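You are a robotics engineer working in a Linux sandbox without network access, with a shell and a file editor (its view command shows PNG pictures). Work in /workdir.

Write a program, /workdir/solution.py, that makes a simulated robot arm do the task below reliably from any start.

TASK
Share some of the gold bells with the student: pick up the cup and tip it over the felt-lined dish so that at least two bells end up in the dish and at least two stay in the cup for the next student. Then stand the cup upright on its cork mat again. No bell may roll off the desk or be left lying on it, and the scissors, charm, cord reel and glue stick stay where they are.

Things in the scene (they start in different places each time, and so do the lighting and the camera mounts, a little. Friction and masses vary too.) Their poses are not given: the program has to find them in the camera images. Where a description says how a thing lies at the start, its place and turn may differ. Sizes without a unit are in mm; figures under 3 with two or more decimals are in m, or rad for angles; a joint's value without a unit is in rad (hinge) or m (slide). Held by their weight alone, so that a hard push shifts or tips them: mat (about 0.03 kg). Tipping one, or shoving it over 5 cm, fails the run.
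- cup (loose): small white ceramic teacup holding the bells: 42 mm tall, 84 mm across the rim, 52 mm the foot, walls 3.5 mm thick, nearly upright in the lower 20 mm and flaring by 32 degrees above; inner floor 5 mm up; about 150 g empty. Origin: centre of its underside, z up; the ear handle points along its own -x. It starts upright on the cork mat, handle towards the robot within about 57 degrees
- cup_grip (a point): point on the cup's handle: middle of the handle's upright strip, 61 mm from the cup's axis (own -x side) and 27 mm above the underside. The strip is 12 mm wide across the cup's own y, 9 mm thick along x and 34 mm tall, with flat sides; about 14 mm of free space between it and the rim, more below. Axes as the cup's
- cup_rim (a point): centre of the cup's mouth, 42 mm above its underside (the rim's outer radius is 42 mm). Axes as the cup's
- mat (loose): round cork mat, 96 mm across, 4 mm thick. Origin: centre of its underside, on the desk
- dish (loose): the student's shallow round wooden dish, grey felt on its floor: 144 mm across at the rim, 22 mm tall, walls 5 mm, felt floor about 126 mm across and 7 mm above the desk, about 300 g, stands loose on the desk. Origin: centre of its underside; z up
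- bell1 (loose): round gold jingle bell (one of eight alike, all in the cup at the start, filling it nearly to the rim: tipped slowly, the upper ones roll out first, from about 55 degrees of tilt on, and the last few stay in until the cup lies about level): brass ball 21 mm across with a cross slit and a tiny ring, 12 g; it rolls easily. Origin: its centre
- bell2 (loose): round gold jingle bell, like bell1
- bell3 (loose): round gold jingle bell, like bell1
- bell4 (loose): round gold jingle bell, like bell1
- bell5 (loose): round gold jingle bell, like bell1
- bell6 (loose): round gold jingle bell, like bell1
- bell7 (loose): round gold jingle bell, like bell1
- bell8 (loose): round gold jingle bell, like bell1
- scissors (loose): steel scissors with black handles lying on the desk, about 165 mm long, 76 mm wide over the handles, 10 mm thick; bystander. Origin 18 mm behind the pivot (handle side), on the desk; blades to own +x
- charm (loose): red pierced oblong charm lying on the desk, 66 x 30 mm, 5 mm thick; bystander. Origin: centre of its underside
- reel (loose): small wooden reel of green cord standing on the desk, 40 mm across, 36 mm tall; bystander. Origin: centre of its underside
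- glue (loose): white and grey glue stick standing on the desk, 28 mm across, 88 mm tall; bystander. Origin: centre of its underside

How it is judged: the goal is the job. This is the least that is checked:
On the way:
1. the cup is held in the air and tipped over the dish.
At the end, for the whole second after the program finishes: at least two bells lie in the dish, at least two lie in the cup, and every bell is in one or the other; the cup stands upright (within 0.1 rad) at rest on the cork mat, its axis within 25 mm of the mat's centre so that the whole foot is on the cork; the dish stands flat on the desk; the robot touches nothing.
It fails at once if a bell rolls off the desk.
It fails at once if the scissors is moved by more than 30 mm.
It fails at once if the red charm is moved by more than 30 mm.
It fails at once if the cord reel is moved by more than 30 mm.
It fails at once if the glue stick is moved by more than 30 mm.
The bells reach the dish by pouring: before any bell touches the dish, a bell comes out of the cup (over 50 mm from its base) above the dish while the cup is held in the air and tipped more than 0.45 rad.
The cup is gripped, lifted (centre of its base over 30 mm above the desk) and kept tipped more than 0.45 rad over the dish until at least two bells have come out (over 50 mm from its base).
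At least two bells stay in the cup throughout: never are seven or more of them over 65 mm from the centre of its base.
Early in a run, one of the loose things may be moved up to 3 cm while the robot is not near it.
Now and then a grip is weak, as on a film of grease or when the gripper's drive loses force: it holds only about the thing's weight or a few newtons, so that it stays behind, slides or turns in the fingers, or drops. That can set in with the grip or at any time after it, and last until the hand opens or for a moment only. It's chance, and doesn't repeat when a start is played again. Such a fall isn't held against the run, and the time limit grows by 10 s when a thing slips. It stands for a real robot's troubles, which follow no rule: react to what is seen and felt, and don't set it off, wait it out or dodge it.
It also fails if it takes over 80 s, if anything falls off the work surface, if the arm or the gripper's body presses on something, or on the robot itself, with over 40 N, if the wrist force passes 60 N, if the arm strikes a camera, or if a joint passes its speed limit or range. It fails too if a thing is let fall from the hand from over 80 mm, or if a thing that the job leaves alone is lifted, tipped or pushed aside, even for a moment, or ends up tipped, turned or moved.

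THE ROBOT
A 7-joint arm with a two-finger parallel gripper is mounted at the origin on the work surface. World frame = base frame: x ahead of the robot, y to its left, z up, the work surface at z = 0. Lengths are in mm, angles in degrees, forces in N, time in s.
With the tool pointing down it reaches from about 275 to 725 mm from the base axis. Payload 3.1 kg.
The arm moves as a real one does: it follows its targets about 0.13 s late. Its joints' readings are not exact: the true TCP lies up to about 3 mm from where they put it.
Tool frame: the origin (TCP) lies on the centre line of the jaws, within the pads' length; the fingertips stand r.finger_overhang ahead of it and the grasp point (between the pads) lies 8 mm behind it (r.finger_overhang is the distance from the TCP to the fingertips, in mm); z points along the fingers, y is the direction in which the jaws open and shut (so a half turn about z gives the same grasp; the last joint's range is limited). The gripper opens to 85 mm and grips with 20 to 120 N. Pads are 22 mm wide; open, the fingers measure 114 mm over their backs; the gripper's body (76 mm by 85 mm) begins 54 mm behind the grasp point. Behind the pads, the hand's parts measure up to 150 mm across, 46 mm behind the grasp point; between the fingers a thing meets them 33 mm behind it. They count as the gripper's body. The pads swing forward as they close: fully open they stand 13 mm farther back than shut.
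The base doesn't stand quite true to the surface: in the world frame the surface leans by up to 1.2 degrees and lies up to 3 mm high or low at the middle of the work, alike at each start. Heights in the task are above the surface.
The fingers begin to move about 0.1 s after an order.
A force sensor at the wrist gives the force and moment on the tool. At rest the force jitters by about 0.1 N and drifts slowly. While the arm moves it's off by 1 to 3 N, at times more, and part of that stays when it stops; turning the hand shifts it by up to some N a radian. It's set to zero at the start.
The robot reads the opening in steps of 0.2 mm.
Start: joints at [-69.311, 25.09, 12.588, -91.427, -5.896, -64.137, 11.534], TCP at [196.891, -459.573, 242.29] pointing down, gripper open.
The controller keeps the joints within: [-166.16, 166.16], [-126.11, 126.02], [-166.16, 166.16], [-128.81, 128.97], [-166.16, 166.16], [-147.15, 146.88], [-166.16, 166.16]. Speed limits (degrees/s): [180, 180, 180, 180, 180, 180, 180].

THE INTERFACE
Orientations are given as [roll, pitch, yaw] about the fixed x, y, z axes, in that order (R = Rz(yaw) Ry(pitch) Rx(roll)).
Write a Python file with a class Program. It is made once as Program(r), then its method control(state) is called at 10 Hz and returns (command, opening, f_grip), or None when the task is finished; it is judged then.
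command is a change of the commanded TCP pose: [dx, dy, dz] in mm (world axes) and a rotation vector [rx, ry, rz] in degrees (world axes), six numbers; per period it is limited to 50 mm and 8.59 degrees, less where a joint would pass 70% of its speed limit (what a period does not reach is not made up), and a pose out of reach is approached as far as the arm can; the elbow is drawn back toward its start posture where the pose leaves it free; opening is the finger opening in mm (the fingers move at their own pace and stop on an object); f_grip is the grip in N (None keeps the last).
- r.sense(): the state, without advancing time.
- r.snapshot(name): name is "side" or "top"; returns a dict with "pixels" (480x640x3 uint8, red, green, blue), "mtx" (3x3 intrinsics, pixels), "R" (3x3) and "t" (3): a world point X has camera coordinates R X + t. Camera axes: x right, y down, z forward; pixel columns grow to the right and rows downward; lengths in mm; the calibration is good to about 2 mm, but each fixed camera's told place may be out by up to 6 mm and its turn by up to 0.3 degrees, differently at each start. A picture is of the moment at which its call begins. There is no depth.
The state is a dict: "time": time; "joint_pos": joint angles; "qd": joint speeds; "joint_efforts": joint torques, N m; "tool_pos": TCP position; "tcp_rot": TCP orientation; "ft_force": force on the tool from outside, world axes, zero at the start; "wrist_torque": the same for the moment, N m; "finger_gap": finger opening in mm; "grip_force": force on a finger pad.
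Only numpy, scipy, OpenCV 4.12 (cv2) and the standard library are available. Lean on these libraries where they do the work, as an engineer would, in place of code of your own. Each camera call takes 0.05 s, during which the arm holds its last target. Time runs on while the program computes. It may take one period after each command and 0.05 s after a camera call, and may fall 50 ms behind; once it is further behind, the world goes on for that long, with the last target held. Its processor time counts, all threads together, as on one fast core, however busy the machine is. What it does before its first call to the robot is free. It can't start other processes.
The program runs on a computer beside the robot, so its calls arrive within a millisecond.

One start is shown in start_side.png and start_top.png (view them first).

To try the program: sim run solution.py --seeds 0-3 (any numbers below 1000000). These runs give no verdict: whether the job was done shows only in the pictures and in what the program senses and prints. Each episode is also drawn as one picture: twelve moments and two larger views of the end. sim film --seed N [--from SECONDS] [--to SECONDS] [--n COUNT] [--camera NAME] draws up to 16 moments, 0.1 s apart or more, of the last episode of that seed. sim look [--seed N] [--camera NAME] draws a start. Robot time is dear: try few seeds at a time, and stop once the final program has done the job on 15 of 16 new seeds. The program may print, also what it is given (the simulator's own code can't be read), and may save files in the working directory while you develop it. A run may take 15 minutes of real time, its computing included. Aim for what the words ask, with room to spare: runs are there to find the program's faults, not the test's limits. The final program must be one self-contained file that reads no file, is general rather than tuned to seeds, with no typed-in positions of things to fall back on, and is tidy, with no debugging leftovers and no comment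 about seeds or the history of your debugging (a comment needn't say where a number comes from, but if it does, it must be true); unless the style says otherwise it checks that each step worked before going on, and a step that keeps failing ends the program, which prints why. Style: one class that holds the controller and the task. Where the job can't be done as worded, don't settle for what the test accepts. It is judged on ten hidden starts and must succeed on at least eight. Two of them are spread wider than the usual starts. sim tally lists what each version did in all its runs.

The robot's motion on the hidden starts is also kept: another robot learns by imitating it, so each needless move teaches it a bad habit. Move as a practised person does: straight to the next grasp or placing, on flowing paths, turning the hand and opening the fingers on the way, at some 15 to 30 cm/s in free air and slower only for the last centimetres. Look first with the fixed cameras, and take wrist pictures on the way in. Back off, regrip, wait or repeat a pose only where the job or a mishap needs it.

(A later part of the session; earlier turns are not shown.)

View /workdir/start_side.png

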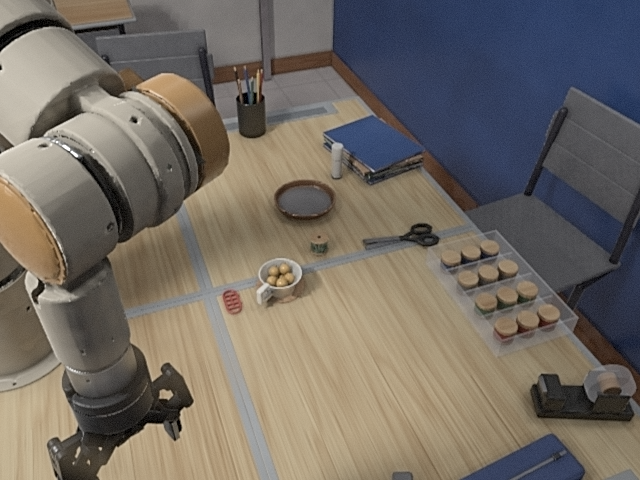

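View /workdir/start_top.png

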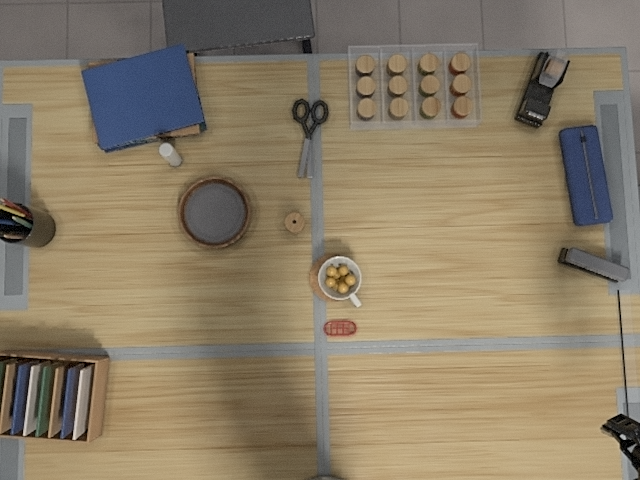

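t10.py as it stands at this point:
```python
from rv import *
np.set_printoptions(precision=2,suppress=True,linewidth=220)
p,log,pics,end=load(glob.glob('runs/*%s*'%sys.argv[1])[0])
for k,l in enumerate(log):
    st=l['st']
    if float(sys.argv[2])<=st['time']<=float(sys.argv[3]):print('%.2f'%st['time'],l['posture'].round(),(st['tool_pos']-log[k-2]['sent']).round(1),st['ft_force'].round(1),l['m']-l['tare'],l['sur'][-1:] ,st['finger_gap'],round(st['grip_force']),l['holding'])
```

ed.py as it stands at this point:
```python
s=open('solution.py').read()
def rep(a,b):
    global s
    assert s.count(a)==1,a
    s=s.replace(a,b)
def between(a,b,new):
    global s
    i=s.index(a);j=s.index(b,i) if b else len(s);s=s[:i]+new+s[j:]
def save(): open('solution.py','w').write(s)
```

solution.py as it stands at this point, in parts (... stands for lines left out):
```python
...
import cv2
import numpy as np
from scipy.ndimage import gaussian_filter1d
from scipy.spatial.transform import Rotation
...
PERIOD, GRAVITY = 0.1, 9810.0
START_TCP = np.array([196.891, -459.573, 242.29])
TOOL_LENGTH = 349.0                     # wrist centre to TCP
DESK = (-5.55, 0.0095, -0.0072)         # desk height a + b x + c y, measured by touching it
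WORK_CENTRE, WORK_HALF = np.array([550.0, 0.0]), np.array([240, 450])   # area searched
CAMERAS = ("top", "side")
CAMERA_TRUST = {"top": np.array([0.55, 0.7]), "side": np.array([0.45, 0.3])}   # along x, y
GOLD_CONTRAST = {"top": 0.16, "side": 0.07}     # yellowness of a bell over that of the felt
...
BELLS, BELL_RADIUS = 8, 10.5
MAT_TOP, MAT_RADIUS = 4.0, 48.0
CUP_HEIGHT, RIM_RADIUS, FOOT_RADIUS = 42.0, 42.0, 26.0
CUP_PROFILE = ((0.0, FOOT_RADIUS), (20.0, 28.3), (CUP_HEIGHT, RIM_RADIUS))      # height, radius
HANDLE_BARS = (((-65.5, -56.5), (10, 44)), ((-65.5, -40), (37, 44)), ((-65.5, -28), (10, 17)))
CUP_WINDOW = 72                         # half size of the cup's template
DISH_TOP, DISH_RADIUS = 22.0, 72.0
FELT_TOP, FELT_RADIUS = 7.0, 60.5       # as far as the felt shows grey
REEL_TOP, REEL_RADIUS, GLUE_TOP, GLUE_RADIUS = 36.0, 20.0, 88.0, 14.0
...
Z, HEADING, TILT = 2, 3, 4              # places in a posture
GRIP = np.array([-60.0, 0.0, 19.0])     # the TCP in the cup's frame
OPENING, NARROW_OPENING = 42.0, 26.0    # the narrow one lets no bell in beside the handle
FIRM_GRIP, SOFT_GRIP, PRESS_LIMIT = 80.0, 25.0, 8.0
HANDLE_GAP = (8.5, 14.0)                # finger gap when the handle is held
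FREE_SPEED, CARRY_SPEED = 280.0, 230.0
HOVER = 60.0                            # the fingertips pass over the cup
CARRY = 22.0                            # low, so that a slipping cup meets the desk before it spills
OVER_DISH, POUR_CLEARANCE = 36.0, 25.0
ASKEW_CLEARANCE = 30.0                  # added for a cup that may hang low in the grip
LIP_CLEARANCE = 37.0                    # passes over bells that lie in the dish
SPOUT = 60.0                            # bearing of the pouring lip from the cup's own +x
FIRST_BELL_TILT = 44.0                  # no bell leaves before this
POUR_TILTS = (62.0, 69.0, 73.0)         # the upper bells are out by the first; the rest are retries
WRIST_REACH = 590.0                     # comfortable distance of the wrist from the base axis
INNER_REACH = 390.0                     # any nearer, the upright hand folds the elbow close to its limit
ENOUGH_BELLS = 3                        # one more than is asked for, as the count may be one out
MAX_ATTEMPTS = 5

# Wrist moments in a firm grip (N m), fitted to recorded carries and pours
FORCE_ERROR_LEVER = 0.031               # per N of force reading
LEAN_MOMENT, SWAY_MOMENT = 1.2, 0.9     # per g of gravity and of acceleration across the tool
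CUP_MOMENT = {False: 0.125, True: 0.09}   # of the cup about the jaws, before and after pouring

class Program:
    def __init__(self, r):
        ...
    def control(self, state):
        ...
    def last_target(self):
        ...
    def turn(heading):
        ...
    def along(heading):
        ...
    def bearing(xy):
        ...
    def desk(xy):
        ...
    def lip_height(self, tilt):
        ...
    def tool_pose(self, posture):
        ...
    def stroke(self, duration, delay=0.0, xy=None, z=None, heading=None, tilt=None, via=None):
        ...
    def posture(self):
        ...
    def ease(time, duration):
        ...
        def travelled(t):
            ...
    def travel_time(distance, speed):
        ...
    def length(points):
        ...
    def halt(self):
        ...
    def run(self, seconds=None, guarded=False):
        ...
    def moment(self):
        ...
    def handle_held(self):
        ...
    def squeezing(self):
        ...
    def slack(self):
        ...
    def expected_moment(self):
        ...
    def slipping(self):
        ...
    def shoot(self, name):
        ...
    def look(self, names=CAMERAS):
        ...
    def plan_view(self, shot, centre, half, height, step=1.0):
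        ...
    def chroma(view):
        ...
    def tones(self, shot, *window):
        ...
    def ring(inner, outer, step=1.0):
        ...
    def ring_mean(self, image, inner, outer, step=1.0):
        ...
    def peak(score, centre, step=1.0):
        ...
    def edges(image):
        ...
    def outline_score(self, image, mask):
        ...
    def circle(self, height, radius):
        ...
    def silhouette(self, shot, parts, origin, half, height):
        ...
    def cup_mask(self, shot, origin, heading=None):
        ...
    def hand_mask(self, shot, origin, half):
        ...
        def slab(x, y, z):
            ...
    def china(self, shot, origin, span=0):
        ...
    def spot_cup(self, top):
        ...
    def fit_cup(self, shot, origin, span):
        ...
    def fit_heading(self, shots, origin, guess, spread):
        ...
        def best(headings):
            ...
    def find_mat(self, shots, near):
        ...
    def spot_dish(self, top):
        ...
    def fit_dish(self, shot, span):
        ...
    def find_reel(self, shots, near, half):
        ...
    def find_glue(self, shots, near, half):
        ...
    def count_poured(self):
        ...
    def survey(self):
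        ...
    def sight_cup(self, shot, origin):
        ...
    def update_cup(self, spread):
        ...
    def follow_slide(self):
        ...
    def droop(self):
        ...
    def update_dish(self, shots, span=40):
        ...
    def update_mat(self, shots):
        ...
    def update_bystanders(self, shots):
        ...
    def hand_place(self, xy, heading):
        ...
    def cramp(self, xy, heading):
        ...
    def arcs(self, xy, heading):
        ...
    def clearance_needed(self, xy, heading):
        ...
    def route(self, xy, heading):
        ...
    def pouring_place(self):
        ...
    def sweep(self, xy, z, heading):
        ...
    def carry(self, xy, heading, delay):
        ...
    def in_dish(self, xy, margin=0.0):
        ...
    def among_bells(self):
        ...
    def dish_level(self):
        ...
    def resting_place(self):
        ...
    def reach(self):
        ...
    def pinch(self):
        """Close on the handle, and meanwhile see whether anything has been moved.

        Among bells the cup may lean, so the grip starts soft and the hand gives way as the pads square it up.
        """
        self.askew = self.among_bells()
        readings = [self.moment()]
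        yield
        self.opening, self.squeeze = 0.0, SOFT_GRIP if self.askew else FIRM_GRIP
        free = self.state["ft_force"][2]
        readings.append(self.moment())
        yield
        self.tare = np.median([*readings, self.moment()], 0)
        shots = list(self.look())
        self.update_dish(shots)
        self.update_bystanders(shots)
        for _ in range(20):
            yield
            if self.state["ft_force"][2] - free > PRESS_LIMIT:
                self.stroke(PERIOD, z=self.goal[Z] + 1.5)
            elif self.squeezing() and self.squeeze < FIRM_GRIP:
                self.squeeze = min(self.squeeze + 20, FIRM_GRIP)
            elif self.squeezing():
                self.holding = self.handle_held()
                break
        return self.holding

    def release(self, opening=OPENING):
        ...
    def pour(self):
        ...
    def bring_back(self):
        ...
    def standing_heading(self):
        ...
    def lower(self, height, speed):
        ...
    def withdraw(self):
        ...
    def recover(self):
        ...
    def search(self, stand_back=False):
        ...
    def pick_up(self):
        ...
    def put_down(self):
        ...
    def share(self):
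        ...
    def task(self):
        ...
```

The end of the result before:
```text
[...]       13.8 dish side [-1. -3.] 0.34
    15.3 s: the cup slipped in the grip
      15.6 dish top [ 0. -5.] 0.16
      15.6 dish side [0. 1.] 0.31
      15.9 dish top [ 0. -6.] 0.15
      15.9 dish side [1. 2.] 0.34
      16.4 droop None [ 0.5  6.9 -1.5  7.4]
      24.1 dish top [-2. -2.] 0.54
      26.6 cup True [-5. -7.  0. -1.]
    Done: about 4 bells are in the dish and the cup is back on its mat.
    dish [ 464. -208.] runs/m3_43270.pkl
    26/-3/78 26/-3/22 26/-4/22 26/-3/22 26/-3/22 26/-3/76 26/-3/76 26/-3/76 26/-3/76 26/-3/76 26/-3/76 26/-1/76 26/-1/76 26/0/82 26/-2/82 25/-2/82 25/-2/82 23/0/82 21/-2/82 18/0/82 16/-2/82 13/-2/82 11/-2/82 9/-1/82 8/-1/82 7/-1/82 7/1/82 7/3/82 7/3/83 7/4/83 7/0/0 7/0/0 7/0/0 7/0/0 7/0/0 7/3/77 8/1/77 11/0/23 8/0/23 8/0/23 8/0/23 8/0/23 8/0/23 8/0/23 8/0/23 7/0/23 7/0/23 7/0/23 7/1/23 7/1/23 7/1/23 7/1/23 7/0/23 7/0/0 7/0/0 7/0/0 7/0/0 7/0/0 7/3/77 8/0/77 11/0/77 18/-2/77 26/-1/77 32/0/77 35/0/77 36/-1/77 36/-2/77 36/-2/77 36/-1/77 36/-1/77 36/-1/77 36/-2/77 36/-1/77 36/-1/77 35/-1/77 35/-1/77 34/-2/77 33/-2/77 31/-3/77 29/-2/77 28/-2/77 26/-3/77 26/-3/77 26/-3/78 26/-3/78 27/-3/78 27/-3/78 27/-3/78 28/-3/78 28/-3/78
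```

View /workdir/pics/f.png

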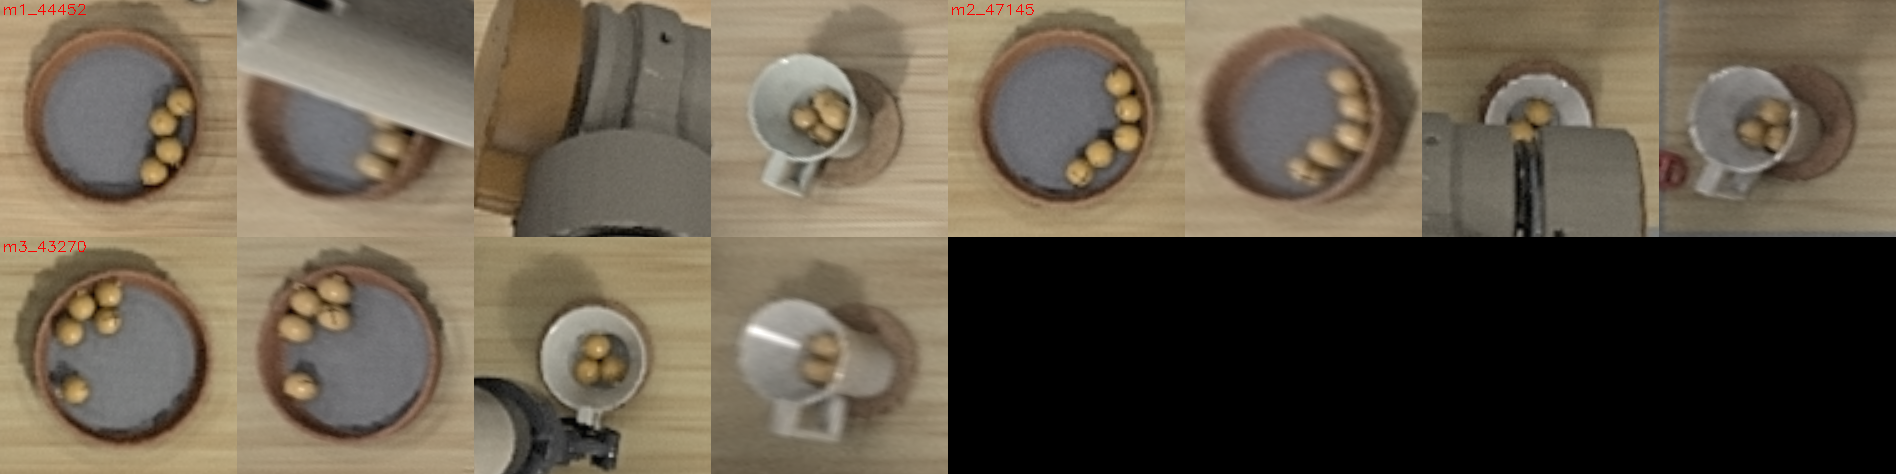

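```bash
cd /workdir && python3 t10.py m2 13.8 14.9 | cut -c1-150;python3 t10.py m2 16.5 17.4 | cut -c1-150; python3 t10.py m2 19.1 19.9 | cut -c1-150; cat > e33.py <<'E'
from ed import *
rep("""        for _ in range(20):
            yield
""","""        deadline = self.clock + 0.75
        while self.clock < deadline:
            yield
""")
rep("""                self.squeeze = min(self.squeeze + 20, FIRM_GRIP)
""","""                self.squeeze, deadline = min(self.squeeze + 20, FIRM_GRIP), self.clock + 0.45
""")
save()
E
python3 e33.py; sed -n '/def reach/,$p' solution.py; awk 'length>120' solution.py
```

```text
13.85 [644. 173.  21. -29.   0.] [-0.  -0.9 -0.9] [-0.9  1.4  0.4] [0.19 0.05] [array([0.34, 0.34])] 25.984 0 False
13.95 [644. 173.  21. -29.   0.] [ 0.1 -1.4 -0.5] [-0.8  0.9  0.4] [0.18 0.05] [array([0.34, 0.34])] 25.984 0 False
14.05 [644. 173.  21. -29.   0.] [-0.6 -0.6 -0.7] [-1.   1.5 -0.3] [ 0.   -0.01] [array([0.34, 0.34])] 25.984 0 False
14.25 [644. 173.  21. -29.   0.] [-0.1 -0.1 -0.5] [-1.   1.   0.3] [ 0.05 -0.02] [array([0.34, 0.34])] 11.368 29 False
14.35 [644. 173.  21. -29.   0.] [-0.1 -0.1 -0.4] [-1.1  1.   0.6] [ 0.04 -0.03] [array([0.34, 0.34])] 10.962 50 False
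14.45 [644. 173.  21. -29.   0.] [-0.1 -0.1 -0.5] [-0.5  0.9 -0.5] [0.04 0.  ] [array([0.34, 0.34])] 11.571 23 False
14.55 [644. 173.  21. -29.   0.] [-0.1 -0.1 -0.5] [-0.7  1.  -0.4] [0.03 0.02] [array([0.34, 0.34])] 11.571 17 False
14.65 [644. 173.  21. -29.   0.] [-0.1 -0.1 -0.5] [-0.4  0.8 -0.9] [0.02 0.02] [array([0.34, 0.34])] 11.571 17 False
14.75 [644. 173.  21. -29.   0.] [-0.2 -0.  -0.5] [-0.6  0.9 -0.6] [0.01 0.01] [array([0.34, 0.34])] 11.571 17 False
14.85 [644. 173.  21. -29.   0.] [-0.2 -0.  -0.4] [-0.8  0.9 -0.7] [0.02 0.02] [array([0.34, 0.34])] 11.571 17 False
16.55 [644. 173.  21. -29.   0.] [-0.1 -0.  -0.4] [-0.4  1.   0.4] [-0.01 -0.02] [array([0.34, 0.34])] 42.021 0 False
16.65 [644. 173.  21. -29.   0.] [-0.1 -0.  -0.4] [-0.8  1.1  0.2] [0.01 0.01] [array([0.34, 0.34])] 42.021 0 False
16.85 [644. 173.  21. -29.   0.] [-0.1 -0.1 -0.4] [-0.8  1.1  0.3] [0.   0.02] [array([0.34, 0.34])] 13.804 0 False
16.95 [644. 173.  21. -29.   0.] [-0.1 -0.1 -0.3] [-1.1  1.1  1.4] [ 0.02 -0.02] [array([0.34, 0.34])] 11.368 29 False
17.05 [644. 173.  21. -29.   0.] [-0.1 -0.1 -0.3] [-1.2  1.1  2.1] [ 0.01 -0.04] [array([0.34, 0.34])] 10.962 50 False
17.15 [644. 173.  21. -29.   0.] [-0.  -0.1 -0.3] [-0.8  0.9  0.9] [0.02 0.05] [array([0.34, 0.34])] 11.165 44 False
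17.25 [644. 173.  21. -29.   0.] [-0.  -0.1 -0.3] [-0.6  1.4  0.9] [0.04 0.07] [array([0.34, 0.34])] 11.368 27 False
17.35 [644. 173.  21. -29.   0.] [-0.  -0.1 -0.4] [-0.4  1.1  0.8] [0.05 0.07] [array([0.34, 0.34])] 11.368 26 False
19.15 [644. 173.  21. -29.   0.] [-0.1  0.1 -0.6] [-0.7  1.4 -0. ] [0.   0.01] [array([0.34, 0.34])] 42.021 0 False
19.25 [644. 173.  21. -29.   0.] [-0.   0.  -0.6] [-0.7  1.4 -0.2] [0. 0.] [array([0.34, 0.34])] 42.021 0 False
19.45 [644. 173.  21. -29.   0.] [ 0.   0.1 -0.5] [-1.1  1.2 -0.3] [0.01 0.02] [array([0.34, 0.34])] 13.804 0 False
19.55 [644. 173.  21. -29.   0.] [-0.   0.  -0.3] [-0.6  1.1 -1.2] [ 0.02 -0.05] [array([0.34, 0.34])] 11.368 29 False
19.65 [644. 173.  21. -29.   0.] [-0.1  0.1 -0.3] [-0.9  1.3 -1. ] [ 0.   -0.05] [array([0.34, 0.34])] 10.962 50 False
19.75 [644. 173.  21. -29.   0.] [-0.1  0.  -0.4] [-1.1  1.1  0.1] [ 0.   -0.05] [array([0.34, 0.34])] 10.556 68 False
19.85 [644. 173.  21. -29.   0.] [ 0.   0.  -0.3] [-1.1  1.2  0.6] [-0.01 -0.07] [array([0.34, 0.34])] 10.149999999999999 81 True
    def reach(self):
        """Bring the open hand down around the handle, checking the cup's place on the way in."""
        self.opening = OPENING
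        hover = self.cup[Z] + HOVER
        if self.goal[Z] < hover:
            self.stroke(0.7, z=hover)
            yield from self.run(0.5)
        duration = self.sweep(self.cup[:2], hover, self.cup[HEADING])
        yield from self.run(duration - 0.8)
        if not self.in_dish(self.cup):
            self.update_cup(spread=18)
        moved = np.linalg.norm(self.cup[:2] - self.goal[:2]) > 0.5
        self.stroke(0.8, xy=self.cup[:2], heading=self.cup[HEADING])
        self.stroke(0.9, 0.6 if moved else 0.5, z=self.cup[Z])
        yield from self.run(0.7)
        return (yield from self.run(guarded=True))

    def pinch(self):
        """Close on the handle, and meanwhile see whether anything has been moved.

        Among bells the cup may lean, so the grip starts soft and the hand gives way as the pads square it up.
        """
        self.askew = self.among_bells()
        readings = [self.moment()]
        yield
        self.opening, self.squeeze = 0.0, SOFT_GRIP if self.askew else FIRM_GRIP
        free = self.state["ft_force"][2]
        readings.append(self.moment())
        yield
        self.tare = np.median([*readings, self.moment()], 0)
        shots = list(self.look())
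        self.update_dish(shots)
        self.update_bystanders(shots)
        deadline = self.clock + 0.75
        while self.clock < deadline:
            yield
            if self.state["ft_force"][2] - free > PRESS_LIMIT:
                self.stroke(PERIOD, z=self.goal[Z] + 1.5)
            elif self.squeezing() and self.squeeze < FIRM_GRIP:
                self.squeeze, deadline = min(self.squeeze + 20, FIRM_GRIP), self.clock + 0.45
            elif self.squeezing():
                self.holding = self.handle_held()
                break
        return self.holding

    def release(self, opening=OPENING):
        self.holding = False
        self.opening = opening
        yield from self.run(0.3)

    def pour(self):
        """Carry the cup to the dish and tip it, slowly while the bells are leaving."""
        tilt = self.tilts[0]
        self.side = -1 if self.dish[1] > 0 else 1
        arrival = self.clock + self.carry(*self.pouring_place(), delay=0.3)
        if not (yield from self.run(arrival - 1.3 - self.clock)):
            return False
        expected = self.dish
        self.update_dish(self.look())
        self.stroke(1.1, xy=self.goal[:2] + self.dish - expected)
        if not (yield from self.run(arrival - 0.4 - self.clock)):
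            return False
        self.stroke(1.5, tilt=38)
        self.stroke(1.1, 0.5, z=POUR_CLEARANCE)
        self.stroke(self.travel_time(tilt - 38, 14), 0.8, z=LIP_CLEARANCE - self.lip_height(tilt), tilt=tilt)
        firm = yield from self.run()
        self.poured = self.goal[TILT] > FIRST_BELL_TILT
        if firm:
            self.tilts = self.tilts[1:] or self.tilts
        return firm

    def bring_back(self):
        """Right the cup and carry it to just above the mat."""
        self.update_mat(self.look())
        righting = 1.8 if self.goal[TILT] else 0.0
        if righting:
            self.stroke(righting, tilt=0)
        arrival = self.carry(self.mat, self.standing_heading(), delay=max(righting - 0.7, 0.3))
        return (yield from self.run(arrival - 0.3))

    def standing_heading(self):
        """The least turn that leaves the fingers room to open at the mat."""
        headings = self.goal[HEADING] + np.array([0, 15, -15, 30, -30, 45, -45])
        return headings[np.argmin(self.clearance_needed(np.tile(self.mat, (len(headings), 1)), headings))]

    def lower(self, height, speed):
        """Lower the cup until it stands."""
        self.holding = False
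        self.stroke(self.travel_time(abs(self.goal[Z] - height), speed), z=height + 0.6)
        yield from self.run(guarded=True)
        yield from self.run(0.1)
        self.cup = np.r_[self.goal[:2], height, self.goal[HEADING]]

    def withdraw(self):
        """Rise off the handle, and high enough to leave the cup in the side camera's sight."""
        self.stroke(1.1, z=self.cup[Z] + 2 * HOVER)
        yield from self.run()

    def recover(self):
        """After a slip, right the cup, stand it nearby and open, ready for a fresh grip."""
        self.holding = self.at_handle = False
        was_slack = self.slack()
        yield from self.run(0.3)
        dish_known = not self.in_dish(self.goal, margin=110) or self.update_dish(self.look(), span=120)
        if not self.handle_held():
            yield from self.search(stand_back=not dish_known)
            return
        place = self.resting_place() if dish_known else np.r_[self.goal[:2], 0.0]
        duration = max(self.travel_time(np.linalg.norm(place[:2] - self.goal[:2]), 120),
                       self.travel_time(self.goal[TILT], 60))
        self.stroke(duration, xy=place[:2], tilt=0)
        yield from self.run(duration - 0.6)
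        if self.poured and was_slack and self.squeezing() and self.handle_held():
            self.holding = self.askew = True    # the grip is firm again, and will do for the way back
            self.surprises = []
            return

        yield from self.lower(place[Z], speed=30)
        if not dish_known:
            yield from self.search(stand_back=True)
            return
        self.at_handle = True
        if self.among_bells():
            yield from self.release(NARROW_OPENING)
            return
        yield from self.release()
        if not self.in_dish(self.cup):
            self.follow_slide()
        if np.linalg.norm(self.cup[:3] - self.goal[:3]) > 2:
            self.stroke(0.7, xy=self.cup[:2], z=self.cup[Z])
            yield from self.run(guarded=True)

    def search(self, stand_back=False):
        """Find the cup again: where it last stood or, with the arm out of the cameras' way, anywhere."""
        yield from self.release()
        self.stroke(self.travel_time(self.goal[TILT], 60), tilt=0)
        yield from self.withdraw()
        if not stand_back and not self.in_dish(self.cup) and self.update_cup(spread=42):
            return
        self.sweep(self.home[:2], self.home[Z], self.home[HEADING])
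        yield from self.run()
        shots = list(self.look())
        if not self.update_dish(shots, span=180):
            raise RuntimeError("the dish is no longer in sight")
        if self.in_dish(self.cup):      # it does not stand out against the felt, so trust where it was put
            self.cup[Z] = self.dish_level()
            return
        xy = self.fit_cup(shots[0], np.r_[self.spot_cup(shots[0]), MAT_TOP], 10)[0]
        origin = np.r_[xy, MAT_TOP if np.linalg.norm(xy - self.mat) < MAT_RADIUS else 0.0]
        self.cup = np.r_[origin, self.fit_heading(shots, origin, self.bearing(xy), 108)]

    def pick_up(self):
        """Grip the handle; if that fails, get ready for another try."""
        if (self.at_handle or (yield from self.reach())) and (yield from self.pinch()):
            return True
        self.at_handle = self.handle_held()
        yield from self.release() if self.at_handle else self.search()
        return False

    def put_down(self):
        """Stand the cup on its mat and withdraw. True if it is then seen near the mat's middle."""
        if self.askew:                  # it may touch early, so feel for the mat
            self.stroke(0.8, z=MAT_TOP + 20)
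            yield from self.run(0.4)
        yield from self.lower(MAT_TOP, speed=15 if self.askew else 120)
        yield from self.release()
        yield from self.withdraw()
        if not self.update_cup(spread=0):
            yield from self.search(stand_back=True)
        return np.linalg.norm(self.cup[:2] - self.mat) < 17

    def share(self):
        """One attempt at what is left of the job. Returns what went wrong, or None when it is done."""
        if not (self.holding or (yield from self.pick_up())):
            return "the handle could not be gripped"

        if not ((self.poured or (yield from self.pour())) and (yield from self.bring_back())):
            yield from self.recover()
            return "the cup slipped in the grip"

        count = self.count_poured()
        if count is None or count >= ENOUGH_BELLS or self.askew:
            self.at_handle = False
            if not (yield from self.put_down()):
                return "the cup did not come to stand in the middle of its mat"
            if count is None:
                count = self.count_poured()
        if count is None:
            print("The cup is back on its mat. The dish was hidden, so its bells were not counted.")
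        elif count < ENOUGH_BELLS:
            self.poured = False
            return "too few bells came out"
        elif count > BELLS - 2:
            raise RuntimeError(f"about {count} bells are in the dish, which leaves too few in the cup")
        else:
            print(f"Done: about {count} bells are in the dish and the cup is back on its mat.")
        return None

    def task(self):
        self.survey()
        for _ in range(MAX_ATTEMPTS):
            trouble = yield from self.share()
            if trouble is None:
                return
            print(f"{self.state['time']:.1f} s: {trouble}")
        raise RuntimeError(f"giving up after {MAX_ATTEMPTS} attempts: {trouble}")
```

```bash
cd /workdir && sed -i 's/^MAX_ATTEMPTS = 5/MAX_ATTEMPTS = 8/' solution.py && cat > endv.py <<'E'
import cv2,glob,sys,os,numpy as np
rows=[]
for s in sys.argv[1:]:
    f=max(glob.glob('pics/film_*_%s.png'%s),key=os.path.getmtime);im=cv2.imread(f)[675:]
    a=cv2.resize(im[110:370,90:510],None,fx=1.9,fy=1.9,interpolation=cv2.INTER_CUBIC)
    b=cv2.resize(im[140:400,780:1100],None,fx=1.9,fy=1.9,interpolation=cv2.INTER_CUBIC)
    r=np.hstack([a,b]);cv2.putText(r,s,(5,25),0,.9,(0,0,255),2);rows.append(r)
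cv2.imwrite('pics/e.png',np.vstack(rows))
E
sim run solution.py --seeds 40-43 | sed 's/(forces smoothed.*limit)//'; python3 endv.py 40 41 42 43
```

View /workdir/pics/e.png

```text
seed 40: ran (18.2 s)
  peaks : {'wrist_N': 4.44, 'joint_speed': 0.34}
  printed:
    Done: about 5 bells are in the dish and the cup is back on its mat.
seed 41: ran (16.45 s)
  peaks : {'wrist_N': 3.98, 'joint_speed': 0.34}
  printed:
    Done: about 4 bells are in the dish and the cup is back on its mat.
seed 42: ran (17.45 s)
  peaks : {'wrist_N': 4.13, 'joint_speed': 0.3}
  printed:
    Done: about 4 bells are in the dish and the cup is back on its mat.
seed 43: ran (27.7 s)
  peaks : {'wrist_N': 10.62, 'joint_speed': 0.34}
  printed:
    12.7 s: the cup slipped in the grip
    Done: about 5 bells are in the dish and the cup is back on its mat.
seed 40 drawn, picture: /workdir/pics/film_139_40.png
seed 41 drawn, picture: /workdir/pics/film_139_41.png
seed 42 drawn, picture: /workdir/pics/film_139_42.png
seed 43 drawn, picture: /workdir/pics/film_139_43.png
4 run
```

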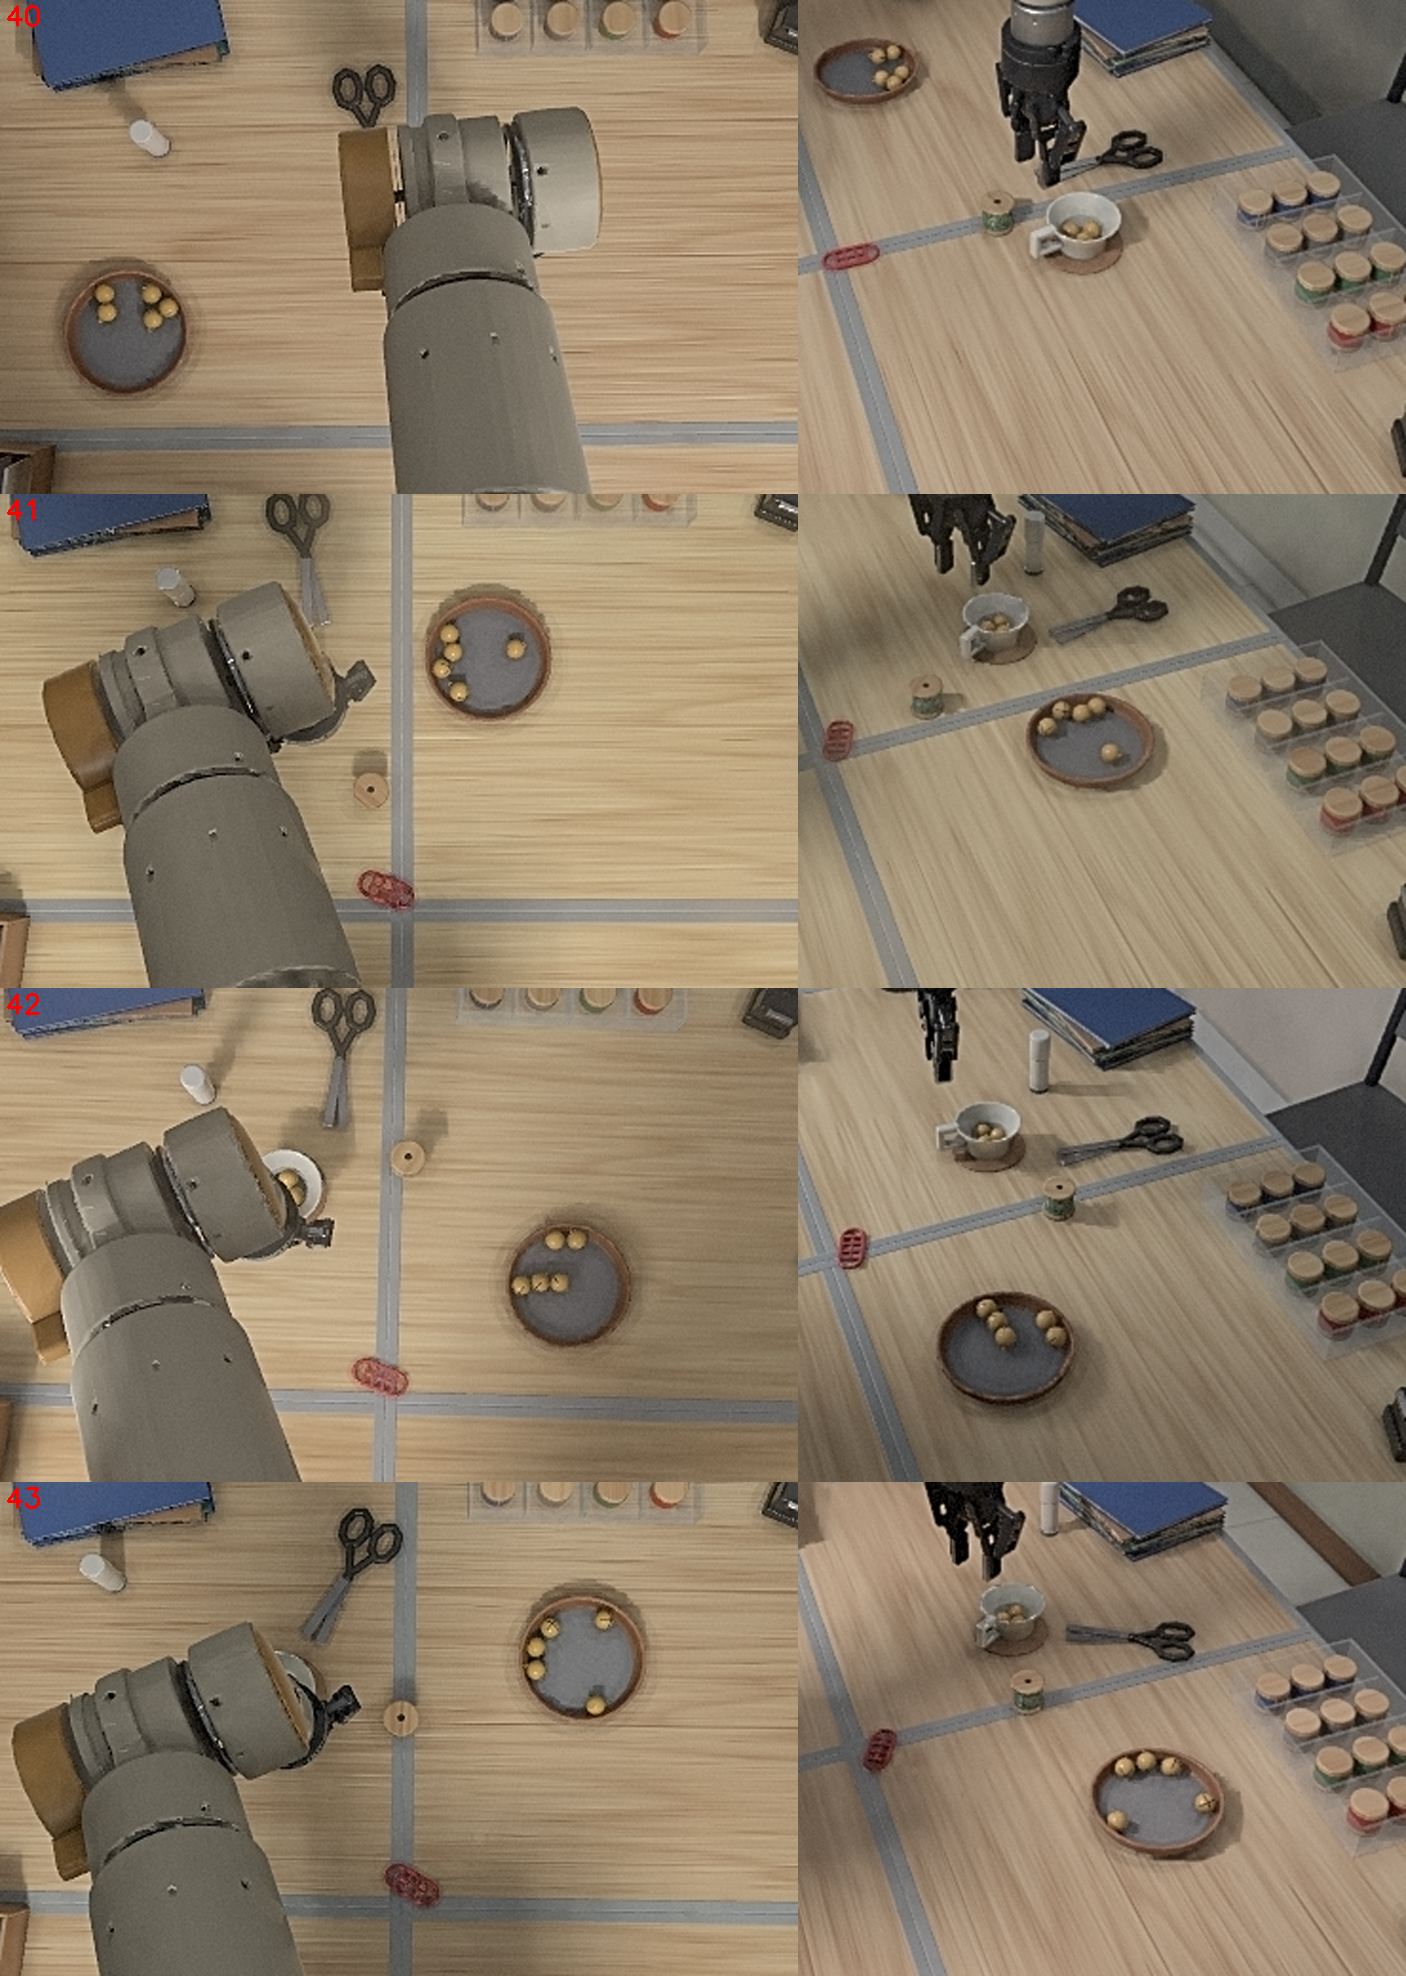

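View /workdir/pics/film_139_43.png

```bash
cd /workdir && sim film --seed 43 --from 6.5 --to 14 --n 16 --camera side; python3 -c "
import cv2,glob,os,numpy as np
f=max(glob.glob('pics/part_*_43.png'),key=os.path.getmtime);im=cv2.imread(f)
T=[cv2.resize(im[r*225+70:r*225+180,c*300+110:c*300+240],None,fx=3,fy=3,interpolation=cv2.INTER_CUBIC) for r in range(4) for c in range(4)]
cv2.imwrite('pics/g.png',np.vstack([np.hstack(T[i:i+4]) for i in range(0,16,4)]))"
```

View /workdir/pics/g.png

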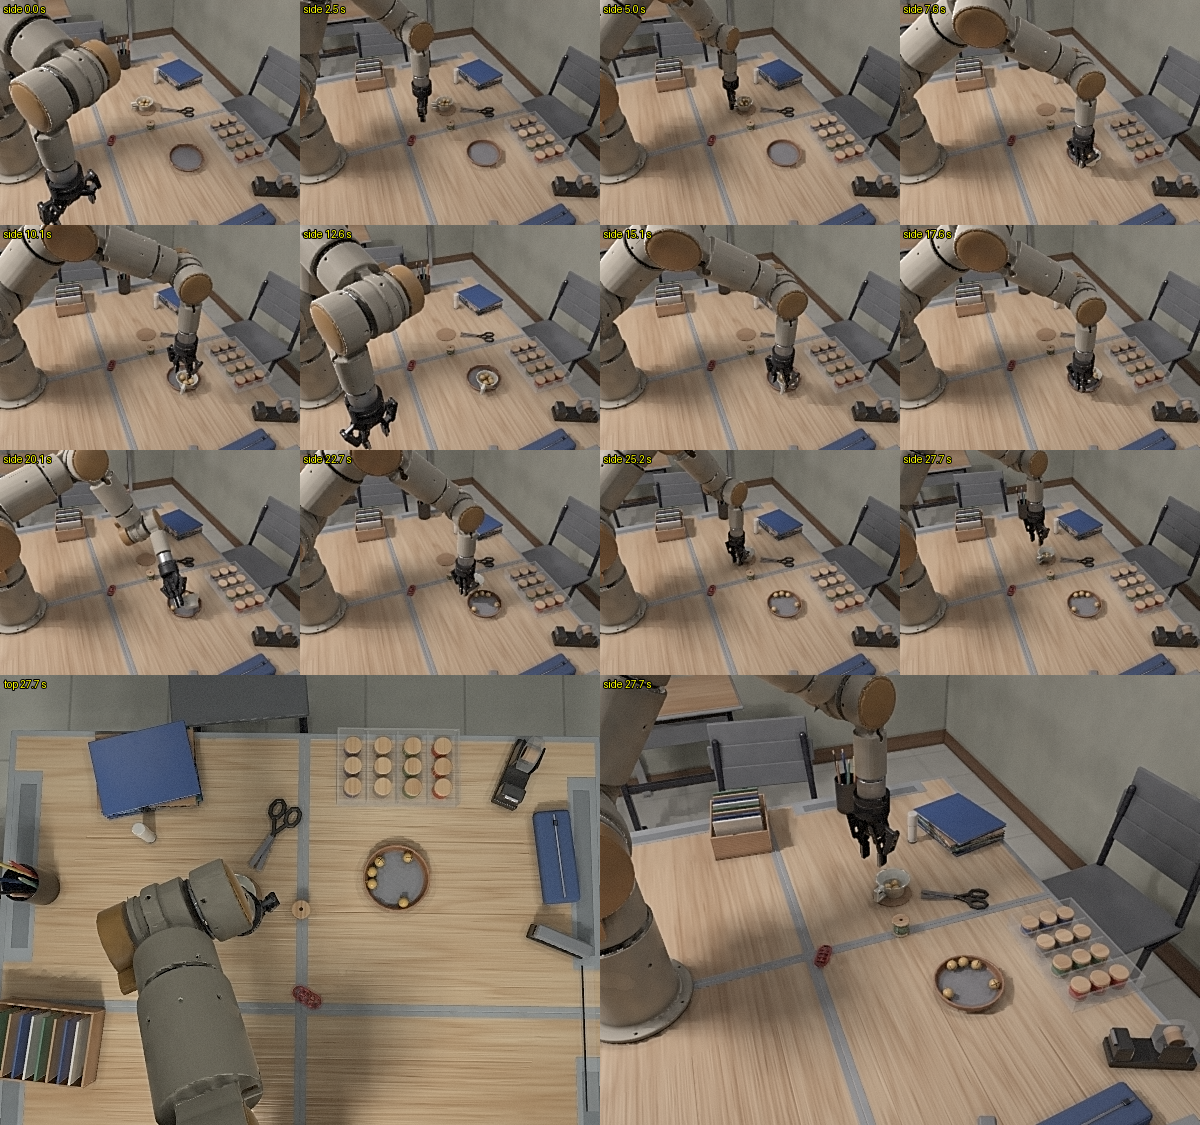

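```text
picture: /workdir/pics/part_2_43.png
```

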